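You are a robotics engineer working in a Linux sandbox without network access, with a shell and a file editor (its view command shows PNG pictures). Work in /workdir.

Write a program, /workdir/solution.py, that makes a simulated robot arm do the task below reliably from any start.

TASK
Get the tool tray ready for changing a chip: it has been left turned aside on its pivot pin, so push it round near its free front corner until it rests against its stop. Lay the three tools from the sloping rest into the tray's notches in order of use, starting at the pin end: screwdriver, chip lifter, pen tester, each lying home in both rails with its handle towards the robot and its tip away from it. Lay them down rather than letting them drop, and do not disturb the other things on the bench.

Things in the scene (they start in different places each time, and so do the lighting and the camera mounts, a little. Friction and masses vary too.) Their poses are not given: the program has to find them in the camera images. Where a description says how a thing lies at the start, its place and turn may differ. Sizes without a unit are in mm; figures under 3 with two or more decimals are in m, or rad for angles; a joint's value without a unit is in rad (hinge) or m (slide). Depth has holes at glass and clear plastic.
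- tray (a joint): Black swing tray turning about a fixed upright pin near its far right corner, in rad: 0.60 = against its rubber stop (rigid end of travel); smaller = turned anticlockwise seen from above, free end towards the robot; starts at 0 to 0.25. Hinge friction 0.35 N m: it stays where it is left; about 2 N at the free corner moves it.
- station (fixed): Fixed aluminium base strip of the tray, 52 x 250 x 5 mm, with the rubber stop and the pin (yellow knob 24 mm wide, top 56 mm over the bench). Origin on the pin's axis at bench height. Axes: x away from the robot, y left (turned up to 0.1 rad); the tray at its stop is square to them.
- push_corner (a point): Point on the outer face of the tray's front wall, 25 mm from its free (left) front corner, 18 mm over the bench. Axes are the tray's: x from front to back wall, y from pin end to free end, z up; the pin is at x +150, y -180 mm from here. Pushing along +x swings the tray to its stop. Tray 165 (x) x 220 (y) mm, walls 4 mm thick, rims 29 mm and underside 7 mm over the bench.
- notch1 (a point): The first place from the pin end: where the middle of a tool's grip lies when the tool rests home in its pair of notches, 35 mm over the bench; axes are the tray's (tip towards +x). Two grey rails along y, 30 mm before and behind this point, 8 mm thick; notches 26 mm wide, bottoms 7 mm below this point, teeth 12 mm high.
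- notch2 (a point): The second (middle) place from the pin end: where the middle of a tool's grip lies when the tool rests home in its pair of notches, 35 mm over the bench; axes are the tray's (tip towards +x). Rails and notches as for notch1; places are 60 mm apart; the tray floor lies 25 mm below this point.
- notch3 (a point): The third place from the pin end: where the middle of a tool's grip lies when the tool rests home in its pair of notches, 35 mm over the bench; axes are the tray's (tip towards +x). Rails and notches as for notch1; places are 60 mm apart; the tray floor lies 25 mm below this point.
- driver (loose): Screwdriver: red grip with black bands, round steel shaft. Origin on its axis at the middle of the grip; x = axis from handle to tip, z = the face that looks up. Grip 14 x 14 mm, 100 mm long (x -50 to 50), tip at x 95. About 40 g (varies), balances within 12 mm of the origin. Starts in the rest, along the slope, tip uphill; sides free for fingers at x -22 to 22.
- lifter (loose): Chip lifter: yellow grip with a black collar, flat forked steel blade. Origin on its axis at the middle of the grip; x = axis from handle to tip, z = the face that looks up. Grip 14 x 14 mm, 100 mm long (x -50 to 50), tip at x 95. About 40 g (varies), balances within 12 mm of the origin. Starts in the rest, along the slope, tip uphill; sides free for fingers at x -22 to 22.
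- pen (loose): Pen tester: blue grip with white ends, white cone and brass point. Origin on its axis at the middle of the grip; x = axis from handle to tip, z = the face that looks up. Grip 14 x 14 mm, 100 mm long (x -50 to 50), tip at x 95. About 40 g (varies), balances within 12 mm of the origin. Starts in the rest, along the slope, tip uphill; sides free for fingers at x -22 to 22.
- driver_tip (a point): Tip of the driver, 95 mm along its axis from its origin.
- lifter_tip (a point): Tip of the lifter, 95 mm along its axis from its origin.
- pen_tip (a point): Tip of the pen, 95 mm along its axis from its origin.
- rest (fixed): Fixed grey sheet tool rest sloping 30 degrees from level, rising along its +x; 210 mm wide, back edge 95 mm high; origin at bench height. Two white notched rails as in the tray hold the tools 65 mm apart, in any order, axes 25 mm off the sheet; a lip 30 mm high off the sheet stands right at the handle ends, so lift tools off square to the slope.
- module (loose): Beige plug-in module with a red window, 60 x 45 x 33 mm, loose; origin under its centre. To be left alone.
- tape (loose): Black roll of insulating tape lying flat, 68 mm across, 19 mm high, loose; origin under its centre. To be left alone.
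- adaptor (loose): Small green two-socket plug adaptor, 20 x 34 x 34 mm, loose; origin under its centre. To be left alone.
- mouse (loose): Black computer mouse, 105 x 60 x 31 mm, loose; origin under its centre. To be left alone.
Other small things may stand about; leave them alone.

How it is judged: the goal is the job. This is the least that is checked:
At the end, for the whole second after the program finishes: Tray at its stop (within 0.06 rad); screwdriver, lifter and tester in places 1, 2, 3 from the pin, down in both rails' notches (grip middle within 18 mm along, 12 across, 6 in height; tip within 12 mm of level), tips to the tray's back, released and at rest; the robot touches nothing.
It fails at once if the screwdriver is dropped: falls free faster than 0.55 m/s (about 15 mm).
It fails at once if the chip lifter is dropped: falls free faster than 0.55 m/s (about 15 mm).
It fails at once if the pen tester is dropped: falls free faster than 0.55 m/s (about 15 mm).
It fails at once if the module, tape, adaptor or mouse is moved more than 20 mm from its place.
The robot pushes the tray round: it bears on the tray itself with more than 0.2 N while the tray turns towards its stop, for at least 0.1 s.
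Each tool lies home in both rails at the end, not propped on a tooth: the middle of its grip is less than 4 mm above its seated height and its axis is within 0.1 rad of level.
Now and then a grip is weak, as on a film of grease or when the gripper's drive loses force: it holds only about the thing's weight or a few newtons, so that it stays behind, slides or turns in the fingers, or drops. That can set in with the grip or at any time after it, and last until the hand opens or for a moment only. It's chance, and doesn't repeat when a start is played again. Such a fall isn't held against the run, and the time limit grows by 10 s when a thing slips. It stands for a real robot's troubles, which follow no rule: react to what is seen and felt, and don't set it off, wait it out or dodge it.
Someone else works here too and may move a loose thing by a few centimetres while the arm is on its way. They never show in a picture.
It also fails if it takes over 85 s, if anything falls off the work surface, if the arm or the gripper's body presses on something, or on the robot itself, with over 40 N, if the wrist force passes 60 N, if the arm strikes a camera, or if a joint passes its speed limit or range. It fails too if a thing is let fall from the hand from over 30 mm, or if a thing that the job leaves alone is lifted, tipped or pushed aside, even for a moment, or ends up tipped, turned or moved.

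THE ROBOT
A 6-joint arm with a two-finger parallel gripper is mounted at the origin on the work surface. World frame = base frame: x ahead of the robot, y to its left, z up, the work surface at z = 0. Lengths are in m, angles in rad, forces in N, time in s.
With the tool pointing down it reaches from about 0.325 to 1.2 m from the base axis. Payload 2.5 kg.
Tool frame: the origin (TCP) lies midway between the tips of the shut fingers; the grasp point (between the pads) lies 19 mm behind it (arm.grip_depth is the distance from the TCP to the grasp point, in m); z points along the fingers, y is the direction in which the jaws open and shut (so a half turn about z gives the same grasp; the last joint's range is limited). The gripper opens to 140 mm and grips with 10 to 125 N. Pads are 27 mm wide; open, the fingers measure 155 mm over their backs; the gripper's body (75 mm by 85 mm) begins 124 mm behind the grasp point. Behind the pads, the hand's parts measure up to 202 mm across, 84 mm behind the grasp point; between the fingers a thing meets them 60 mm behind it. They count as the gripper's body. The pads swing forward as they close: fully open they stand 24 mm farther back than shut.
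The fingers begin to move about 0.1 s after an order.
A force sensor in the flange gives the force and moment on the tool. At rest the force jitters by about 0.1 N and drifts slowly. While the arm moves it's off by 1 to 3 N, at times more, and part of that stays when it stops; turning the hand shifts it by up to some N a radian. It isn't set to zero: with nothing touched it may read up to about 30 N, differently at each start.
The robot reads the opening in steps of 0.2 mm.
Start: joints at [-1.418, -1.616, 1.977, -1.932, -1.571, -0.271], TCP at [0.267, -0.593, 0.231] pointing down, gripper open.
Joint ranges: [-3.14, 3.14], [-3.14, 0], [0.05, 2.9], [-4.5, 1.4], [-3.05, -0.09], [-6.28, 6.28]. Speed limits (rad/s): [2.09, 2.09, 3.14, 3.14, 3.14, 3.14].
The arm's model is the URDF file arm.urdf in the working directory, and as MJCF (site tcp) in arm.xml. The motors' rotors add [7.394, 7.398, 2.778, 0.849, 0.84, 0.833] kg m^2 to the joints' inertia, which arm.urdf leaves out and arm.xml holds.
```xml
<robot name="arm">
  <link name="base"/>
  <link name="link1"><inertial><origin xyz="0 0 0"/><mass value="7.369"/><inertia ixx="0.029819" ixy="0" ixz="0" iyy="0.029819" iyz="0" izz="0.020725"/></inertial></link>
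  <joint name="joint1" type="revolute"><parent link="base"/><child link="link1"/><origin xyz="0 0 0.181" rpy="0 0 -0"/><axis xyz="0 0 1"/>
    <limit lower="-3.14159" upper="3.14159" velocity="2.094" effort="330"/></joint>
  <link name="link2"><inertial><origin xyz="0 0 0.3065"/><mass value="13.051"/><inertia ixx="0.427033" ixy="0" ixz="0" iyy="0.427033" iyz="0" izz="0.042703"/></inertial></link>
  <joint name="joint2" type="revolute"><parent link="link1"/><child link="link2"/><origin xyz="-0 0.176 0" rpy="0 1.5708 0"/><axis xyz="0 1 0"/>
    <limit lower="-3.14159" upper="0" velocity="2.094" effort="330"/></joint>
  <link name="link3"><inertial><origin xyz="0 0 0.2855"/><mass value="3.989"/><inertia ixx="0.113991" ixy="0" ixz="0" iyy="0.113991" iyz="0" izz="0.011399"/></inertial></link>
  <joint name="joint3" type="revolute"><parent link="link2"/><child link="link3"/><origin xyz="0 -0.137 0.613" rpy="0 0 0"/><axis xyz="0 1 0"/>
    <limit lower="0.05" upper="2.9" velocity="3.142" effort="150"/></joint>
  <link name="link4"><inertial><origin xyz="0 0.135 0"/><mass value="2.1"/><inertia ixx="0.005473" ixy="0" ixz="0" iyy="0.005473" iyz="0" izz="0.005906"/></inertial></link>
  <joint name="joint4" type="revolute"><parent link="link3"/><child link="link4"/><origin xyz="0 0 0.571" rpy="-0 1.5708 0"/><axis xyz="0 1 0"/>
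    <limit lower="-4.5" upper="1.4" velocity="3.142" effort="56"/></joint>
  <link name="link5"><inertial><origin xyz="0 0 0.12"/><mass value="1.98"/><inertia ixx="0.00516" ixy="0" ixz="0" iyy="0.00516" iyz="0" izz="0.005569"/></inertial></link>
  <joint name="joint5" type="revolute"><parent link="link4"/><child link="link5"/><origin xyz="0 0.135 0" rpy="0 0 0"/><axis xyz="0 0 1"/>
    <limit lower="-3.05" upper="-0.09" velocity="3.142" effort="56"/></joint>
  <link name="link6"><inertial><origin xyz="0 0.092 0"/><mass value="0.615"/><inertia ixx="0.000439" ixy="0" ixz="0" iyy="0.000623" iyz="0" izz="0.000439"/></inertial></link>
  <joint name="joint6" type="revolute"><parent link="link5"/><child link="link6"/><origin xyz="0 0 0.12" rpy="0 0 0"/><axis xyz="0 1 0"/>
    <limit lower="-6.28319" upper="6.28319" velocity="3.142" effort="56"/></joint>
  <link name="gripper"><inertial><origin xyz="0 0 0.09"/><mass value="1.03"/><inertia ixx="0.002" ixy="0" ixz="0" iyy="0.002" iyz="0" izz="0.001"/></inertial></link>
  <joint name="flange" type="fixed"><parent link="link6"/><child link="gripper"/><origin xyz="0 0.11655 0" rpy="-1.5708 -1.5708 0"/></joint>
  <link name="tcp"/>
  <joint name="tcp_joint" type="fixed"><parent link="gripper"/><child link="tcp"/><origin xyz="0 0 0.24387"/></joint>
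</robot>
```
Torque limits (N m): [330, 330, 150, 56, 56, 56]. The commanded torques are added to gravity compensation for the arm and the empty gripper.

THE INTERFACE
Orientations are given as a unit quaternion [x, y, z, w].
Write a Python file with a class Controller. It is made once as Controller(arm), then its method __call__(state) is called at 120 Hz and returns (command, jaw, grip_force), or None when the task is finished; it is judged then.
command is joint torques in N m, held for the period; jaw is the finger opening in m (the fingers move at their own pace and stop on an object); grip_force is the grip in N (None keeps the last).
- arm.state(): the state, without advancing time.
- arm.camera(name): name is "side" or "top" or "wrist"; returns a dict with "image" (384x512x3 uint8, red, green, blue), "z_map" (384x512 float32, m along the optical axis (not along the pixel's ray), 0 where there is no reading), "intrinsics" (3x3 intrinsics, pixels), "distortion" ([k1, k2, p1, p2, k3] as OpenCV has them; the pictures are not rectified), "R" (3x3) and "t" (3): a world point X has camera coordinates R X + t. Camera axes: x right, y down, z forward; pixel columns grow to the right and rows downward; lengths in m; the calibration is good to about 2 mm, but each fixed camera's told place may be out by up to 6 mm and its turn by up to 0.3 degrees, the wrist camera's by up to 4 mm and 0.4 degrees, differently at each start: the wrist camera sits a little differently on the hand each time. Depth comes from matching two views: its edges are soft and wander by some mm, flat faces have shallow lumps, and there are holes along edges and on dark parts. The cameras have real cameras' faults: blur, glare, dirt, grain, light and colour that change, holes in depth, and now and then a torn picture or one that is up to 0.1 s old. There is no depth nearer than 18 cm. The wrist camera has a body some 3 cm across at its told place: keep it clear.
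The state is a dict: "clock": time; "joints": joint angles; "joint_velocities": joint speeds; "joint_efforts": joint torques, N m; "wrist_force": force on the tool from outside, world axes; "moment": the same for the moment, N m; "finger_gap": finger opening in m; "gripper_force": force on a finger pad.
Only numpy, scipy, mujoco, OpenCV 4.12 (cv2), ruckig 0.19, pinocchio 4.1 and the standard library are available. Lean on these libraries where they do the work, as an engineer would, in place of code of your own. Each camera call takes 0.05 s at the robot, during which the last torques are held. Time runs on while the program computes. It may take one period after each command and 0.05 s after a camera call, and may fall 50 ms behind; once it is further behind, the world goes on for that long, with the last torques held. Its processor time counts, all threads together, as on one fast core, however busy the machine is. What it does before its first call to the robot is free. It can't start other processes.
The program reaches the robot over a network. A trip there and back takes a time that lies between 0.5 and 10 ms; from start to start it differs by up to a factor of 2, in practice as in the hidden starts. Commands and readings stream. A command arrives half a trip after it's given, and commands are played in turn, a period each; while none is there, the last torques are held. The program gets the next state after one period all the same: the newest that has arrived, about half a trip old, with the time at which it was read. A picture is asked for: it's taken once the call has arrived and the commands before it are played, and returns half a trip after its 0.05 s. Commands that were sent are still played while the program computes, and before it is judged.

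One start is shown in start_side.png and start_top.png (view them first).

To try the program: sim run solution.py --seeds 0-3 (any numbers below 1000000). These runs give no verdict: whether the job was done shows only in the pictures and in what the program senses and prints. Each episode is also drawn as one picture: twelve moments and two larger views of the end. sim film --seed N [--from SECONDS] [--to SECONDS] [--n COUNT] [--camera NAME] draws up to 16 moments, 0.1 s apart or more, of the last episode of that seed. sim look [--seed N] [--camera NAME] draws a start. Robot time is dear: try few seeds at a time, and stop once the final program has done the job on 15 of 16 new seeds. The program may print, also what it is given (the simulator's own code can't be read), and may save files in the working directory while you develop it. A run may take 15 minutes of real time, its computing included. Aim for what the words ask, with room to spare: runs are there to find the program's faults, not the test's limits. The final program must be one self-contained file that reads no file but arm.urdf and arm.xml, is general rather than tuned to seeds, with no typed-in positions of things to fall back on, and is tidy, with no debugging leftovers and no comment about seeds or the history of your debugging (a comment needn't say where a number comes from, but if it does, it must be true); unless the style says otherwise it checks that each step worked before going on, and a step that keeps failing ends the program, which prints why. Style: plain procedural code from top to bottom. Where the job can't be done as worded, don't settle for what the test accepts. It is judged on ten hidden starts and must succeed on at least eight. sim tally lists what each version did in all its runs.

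View /workdir/start_side.png

View /workdir/start_top.png

```bash
cd /workdir; ls -la; cat arm.xml; sim --help; sim run --help; nproc
```

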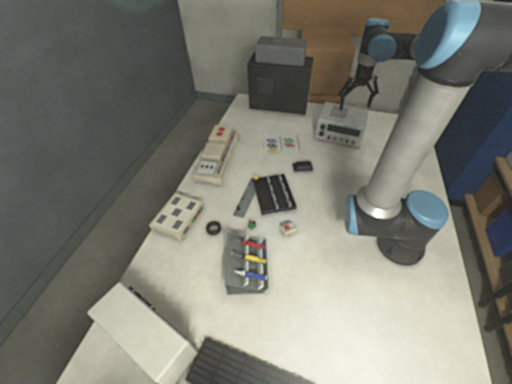

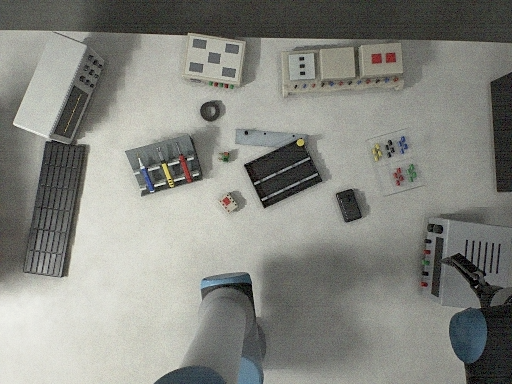

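```text
total 652
drwxr-xr-x  3 agent agent   4096 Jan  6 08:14 .
drwxr-xr-x 23 root  root    4096 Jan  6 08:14 ..
-rw-r--r--  1 agent agent   2862 Jan  1  1970 arm.urdf
-rw-r--r--  1 agent agent   1916 Jan  1  1970 arm.xml
drwxr-xr-x  2 agent agent   4096 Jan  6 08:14 pics
-rw-r--r--  1 agent agent 255679 Jan  1  1970 start_side.png
-rw-r--r--  1 agent agent 385217 Jan  1  1970 start_top.png
<mujoco model="arm">
  <compiler angle="radian" eulerseq="XYZ"/>
  <worldbody>
    <body name="link1" pos="0 0 0.181" euler="0 0 -0">
      <joint name="joint1" axis="0 0 1" range="-3.14159 3.14159" armature="7.39"/>
      <inertial pos="0 0 0" mass="7.369" fullinertia="0.029819 0.029819 0.020725 0 0 0"/>
      <body name="link2" pos="-0 0.176 0" euler="0 1.5708 0">
        <joint name="joint2" axis="0 1 0" range="-3.14159 0" armature="7.4"/>
        <inertial pos="0 0 0.3065" mass="13.051" fullinertia="0.427033 0.427033 0.042703 0 0 0"/>
        <body name="link3" pos="0 -0.137 0.613" euler="0 0 0">
          <joint name="joint3" axis="0 1 0" range="0.05 2.9" armature="2.78"/>
          <inertial pos="0 0 0.2855" mass="3.989" fullinertia="0.113991 0.113991 0.011399 0 0 0"/>
          <body name="link4" pos="0 0 0.571" euler="-0 1.5708 0">
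            <joint name="joint4" axis="0 1 0" range="-4.5 1.4" armature="0.849"/>
            <inertial pos="0 0.135 0" mass="2.1" fullinertia="0.005473 0.005473 0.005906 0 0 0"/>
            <body name="link5" pos="0 0.135 0" euler="0 0 0">
              <joint name="joint5" axis="0 0 1" range="-3.05 -0.09" armature="0.84"/>
              <inertial pos="0 0 0.12" mass="1.98" fullinertia="0.00516 0.00516 0.005569 0 0 0"/>
              <body name="link6" pos="0 0 0.12" euler="0 0 0">
                <joint name="joint6" axis="0 1 0" range="-6.28319 6.28319" armature="0.833"/>
                <inertial pos="0 0.092 0" mass="0.615" fullinertia="0.000439 0.000623 0.000439 0 0 0"/>
                <body name="gripper" pos="0 0.11655 0" euler="-1.5708 -1.5708 0">
                  <inertial pos="0 0 0.090" mass="1.03" diaginertia="0.002 0.002 0.001"/>
                  <site name="tcp" pos="0 0 0.24387"/>
                </body>
              </body>
            </body>
          </body>
        </body>
      </body>
    </body>
  </worldbody>
</mujoco>usage: sim [-h] {run,look,film,tally} ...

positional arguments:
  {run,look,film,tally}

options:
  -h, --help            show this help message and exit
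usage: sim run [-h] [--seeds SEEDS] [--film] program

positional arguments:
  program

options:
  -h, --help     show this help message and exit
  --seeds SEEDS
  --film
4
```

```bash
cd /workdir; sim look --help; sim film --help; python3 -c "
import cv2
a=cv2.imread('start_top.png');cv2.imwrite('/tmp/a.png',cv2.resize(a[80:250,100:380],None,fx=4,fy=4,interpolation=cv2.INTER_CUBIC))"; pip list 2>/dev/null | head -40; sim look --seed 1 --camera wrist;  sim look --seed 1 --camera top; ls pics
```

View /tmp/a.png

```text
usage: sim look [-h] [--seed SEED] [--camera CAMERA]

options:
  -h, --help       show this help message and exit
  --seed SEED
  --camera CAMERA
usage: sim film [-h] [--seed SEED] [--from START] [--to STOP] [--n N]
                [--camera CAMERA]

options:
  -h, --help       show this help message and exit
  --seed SEED
  --from START
  --to STOP
  --n N
  --camera CAMERA
picture: /workdir/pics/look_1.png
picture: /workdir/pics/look_2.png
look_1.png
look_2.png
```

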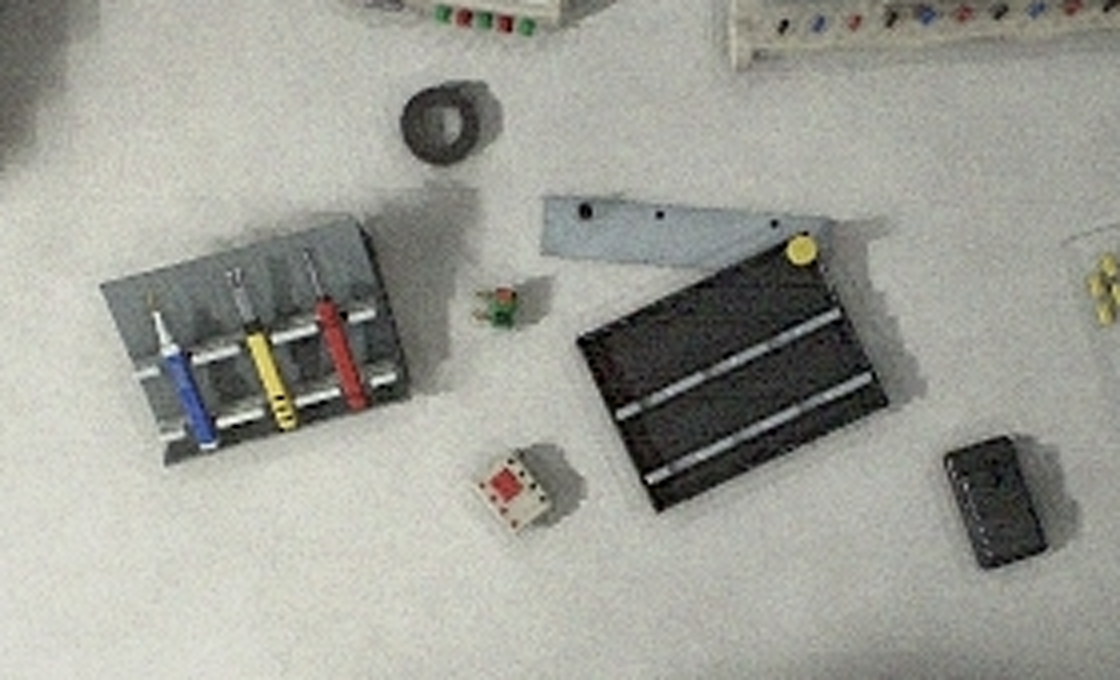

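```bash
cd /workdir; for s in 2 3 4 5 6; do sim look --seed $s --camera top; done; python3 -c "
import cv2,numpy as np
ims=[cv2.imread('pics/look_%d.png'%i) for i in range(2,8)]
print([i.shape for i in ims])
cv2.imwrite('/tmp/a.png',np.vstack([np.hstack(ims[:3]),np.hstack(ims[3:])]))"
```

View /tmp/a.png

View /workdir/pics/look_1.png

```text
picture: /workdir/pics/look_3.png
picture: /workdir/pics/look_4.png
picture: /workdir/pics/look_5.png
picture: /workdir/pics/look_6.png
picture: /workdir/pics/look_7.png
[(384, 512, 3), (384, 512, 3), (384, 512, 3), (384, 512, 3), (384, 512, 3), (384, 512, 3)]
```

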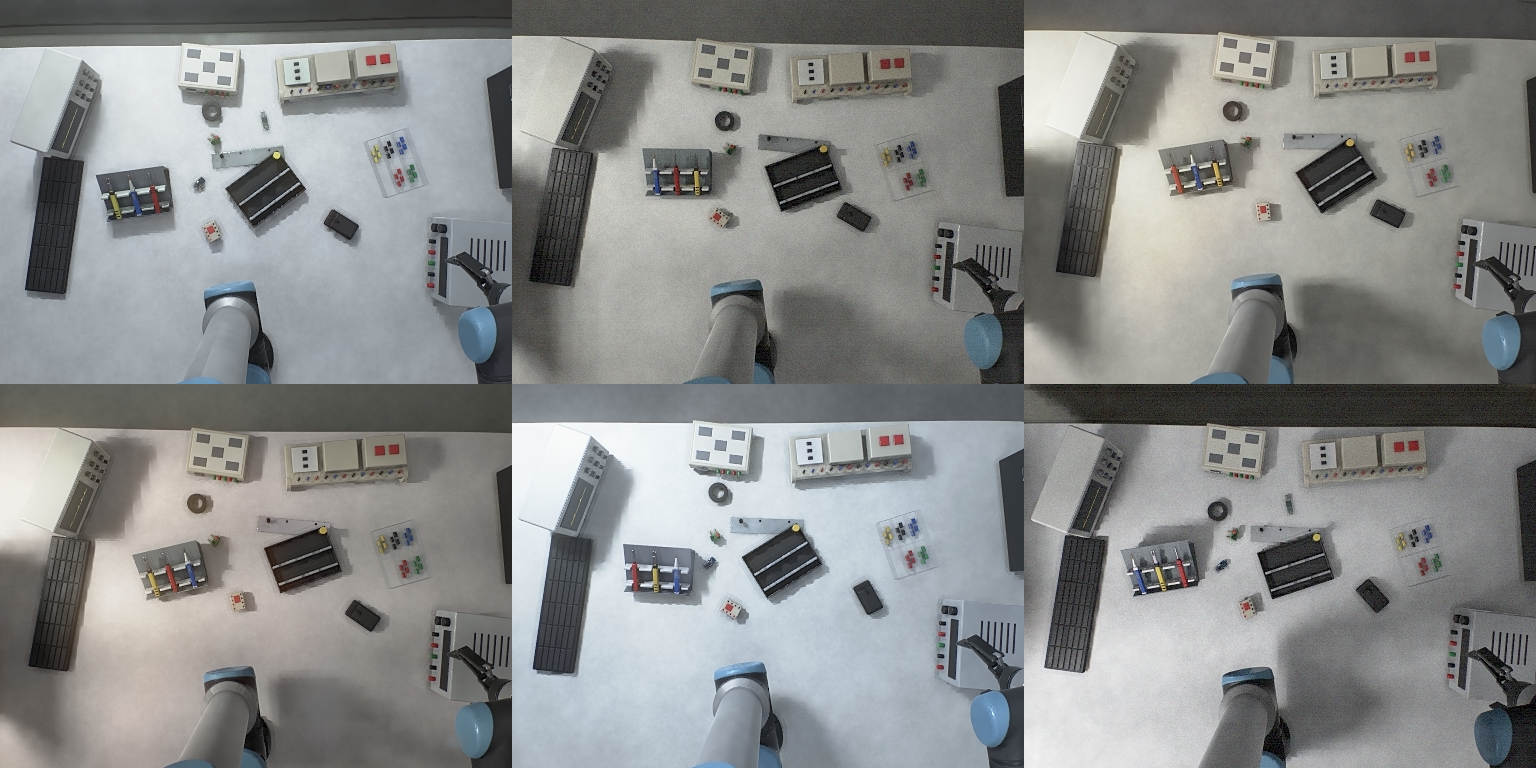

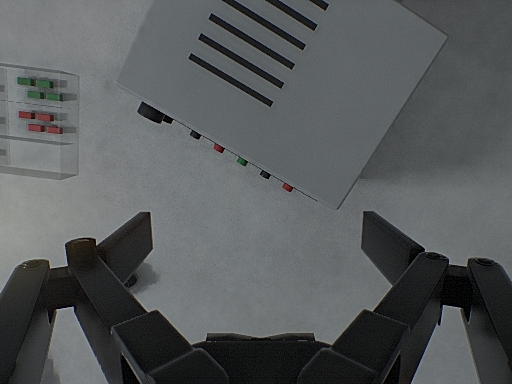

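```bash
cd /workdir; mkdir -p dev data; cat > dev/probe.py <<'E'
import numpy as np, pickle, time
class Controller:
    def __init__(s, arm):
        s.arm=arm
    def __call__(s, st):
        d={n:s.arm.camera(n) for n in ("top","side","wrist")}
        d['st']=st; print(st, s.arm.grip_depth, [a for a in dir(s.arm) if a[0]!='_'])
        pickle.dump(d,open('/workdir/data/probe_%d.pkl'%int(abs(d['top']['t'][0])*1e6),'wb'))
        return None
E
sim run dev/probe.py --seeds 0-1; ls data; cat > /tmp/p.py <<'E'
import pickle,glob,numpy as np,mujoco
np.set_printoptions(precision=4,suppress=True)
m=mujoco.MjModel.from_xml_path('arm.xml');D=mujoco.MjData(m)
for f in glob.glob('data/probe*'):
    d=pickle.load(open(f,'rb'))
    D.qpos[:]=d['st']['joints'];mujoco.mj_forward(m,D);R=D.site_xmat[0].reshape(3,3);p=D.site_xpos[0]
    print(R,p)
    for n in ('top','side','wrist'):
        c=d[n];print(n,c.keys(),c['intrinsics'],c['distortion'],-c['R'].T@c['t'],c['R'].T,sep='\n')
    print(R.T@c['R'].T,R.T@(-c['R'].T@c['t']-p))
E
python3 /tmp/p.py
```

```text
seed 0: ran (1.48 s)
  peaks (forces smoothed over 0.04 s; joint_speed as a share of its limit): {'wrist_N': 0.47, 'joint_speed': 0.0}
  printed:
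    {'clock': 0.0, 'joints': array([-1.41802529, -1.61594782,  1.97835272, -1.93159983, -1.57080005,
           -0.27106595]), 'joint_velocities': array([ 0.00189603, -0.00109348, -0.00383021, -0.00158847, -0.00315709,
           -0.00012548]), 'joint_efforts': array([ 4.41878788e-03, -4.02481905e+01, -4.46612100e+01, -4.26413562e+00,
           -1.54837970e-03,  2.61486944e-03]), 'wrist_force': array([ 2.39521938,  4.42637916, -7.40287905]), 'moment': array([ 0.1403399 , -0.01232642,  0.03955875]), 'gripper_force': 0.0, 'finger_gap': 0.13992} 0.0188 ['MotionError', 'camera', 'grip_depth', 'state']
seed 1: ran (1.48 s)
  peaks (forces smoothed over 0.04 s; joint_speed as a share of its limit): {'wrist_N': 0.47, 'joint_speed': 0.0}
  printed:
    {'clock': 0.0, 'joints': array([-1.41799462, -1.61591972,  1.97830995, -1.93163035, -1.57079139,
           -0.27098484]), 'joint_velocities': array([-0.00071101,  0.0007443 , -0.00327418, -0.00017634,  0.00409749,
            0.003164  ]), 'joint_efforts': array([ 5.76414675e-03, -4.02563259e+01, -4.46581394e+01, -4.26321428e+00,
            5.30726964e-03,  5.91063071e-03]), 'wrist_force': array([ 0.61019625, -4.34616077, -1.91234191]), 'moment': array([0.02362566, 0.01067085, 0.00591654]), 'gripper_force': 0.0, 'finger_gap': 0.13992} 0.0188 ['MotionError', 'camera', 'grip_depth', 'state']
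2 run
probe_27275.pkl
probe_6483.pkl
[[ 0.4113 -0.9115 -0.0003]
 [-0.9115 -0.4113  0.0016]
 [-0.0016 -0.0004 -1.    ]] [ 0.2672 -0.5919  0.2303]
top
dict_keys(['image', 'z_map', 'intrinsics', 'distortion', 'R', 't'])
[[388.    0.  248.3]
 [  0.  388.  175.1]
 [  0.    0.    1. ]]
[ 0.16 -0.22  0.    0.    0.  ]
[ 0.5066 -0.0285  1.3176]
[[-0.0074 -0.998   0.0627]
 [-1.      0.0072 -0.0023]
 [ 0.0019 -0.0627 -0.998 ]]
side
dict_keys(['image', 'z_map', 'intrinsics', 'distortion', 'R', 't'])
[[267.2      0.     264.4143]
 [  0.     267.2    198.3571]
 [  0.       0.       1.    ]]
[-0.0295  0.      0.      0.      0.    ]
[0.3949 0.6906 0.9557]
[[-0.9631 -0.2123  0.1653]
 [-0.2688  0.7277 -0.6311]
 [ 0.0137 -0.6522 -0.7579]]
wrist
dict_keys(['image', 'z_map', 'intrinsics', 'distortion', 'R', 't'])
[[314.776   0.    253.988]
 [  0.    314.296 188.924]
 [  0.      0.      1.   ]]
[-0.0539  0.0594 -0.0003  0.0005 -0.0197]
[ 0.2994 -0.6515  0.4542]
[[-0.9115 -0.4026 -0.0847]
 [-0.4114  0.8922  0.1862]
 [ 0.0006  0.2046 -0.9789]]
[[ 0.0001 -0.9792 -0.2031]
 [ 1.     -0.0001  0.001 ]
 [-0.001  -0.2031  0.9792]] [ 0.0673 -0.005  -0.224 ]
[[ 0.4112 -0.9115 -0.0002]
 [-0.9115 -0.4112  0.0015]
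 [-0.0015 -0.0004 -1.    ]] [ 0.2672 -0.5919  0.2303]
top
dict_keys(['image', 'z_map', 'intrinsics', 'distortion', 'R', 't'])
[[388.    0.  248.3]
 [  0.  388.  175.1]
 [  0.    0.    1. ]]
[ 0.16 -0.22  0.    0.    0.  ]
[ 0.4882 -0.0183  1.3393]
[[-0.0205 -0.9973  0.071 ]
 [-0.9998  0.0205 -0.0001]
 [-0.0013 -0.0709 -0.9975]]
side
dict_keys(['image', 'z_map', 'intrinsics', 'distortion', 'R', 't'])
[[267.2      0.     264.4143]
 [  0.     267.2    198.3571]
 [  0.       0.       1.    ]]
[-0.0295  0.      0.      0.      0.    ]
[0.3941 0.7053 0.9712]
[[-0.9722 -0.1692  0.1616]
 [-0.2336  0.7426 -0.6277]
 [-0.0138 -0.6481 -0.7615]]
wrist
dict_keys(['image', 'z_map', 'intrinsics', 'distortion', 'R', 't'])
[[314.776   0.    253.988]
 [  0.    314.296 188.924]
 [  0.      0.      1.   ]]
[-0.0539  0.0594 -0.0003  0.0005 -0.0197]
[ 0.2994 -0.6515  0.4542]
[[-0.9115 -0.4026 -0.0847]
 [-0.4114  0.8922  0.1862]
 [ 0.0006  0.2046 -0.9789]]
[[ 0.0002 -0.9792 -0.2031]
 [ 1.     -0.      0.001 ]
 [-0.001  -0.2031  0.9792]] [ 0.0672 -0.005  -0.224 ]
```

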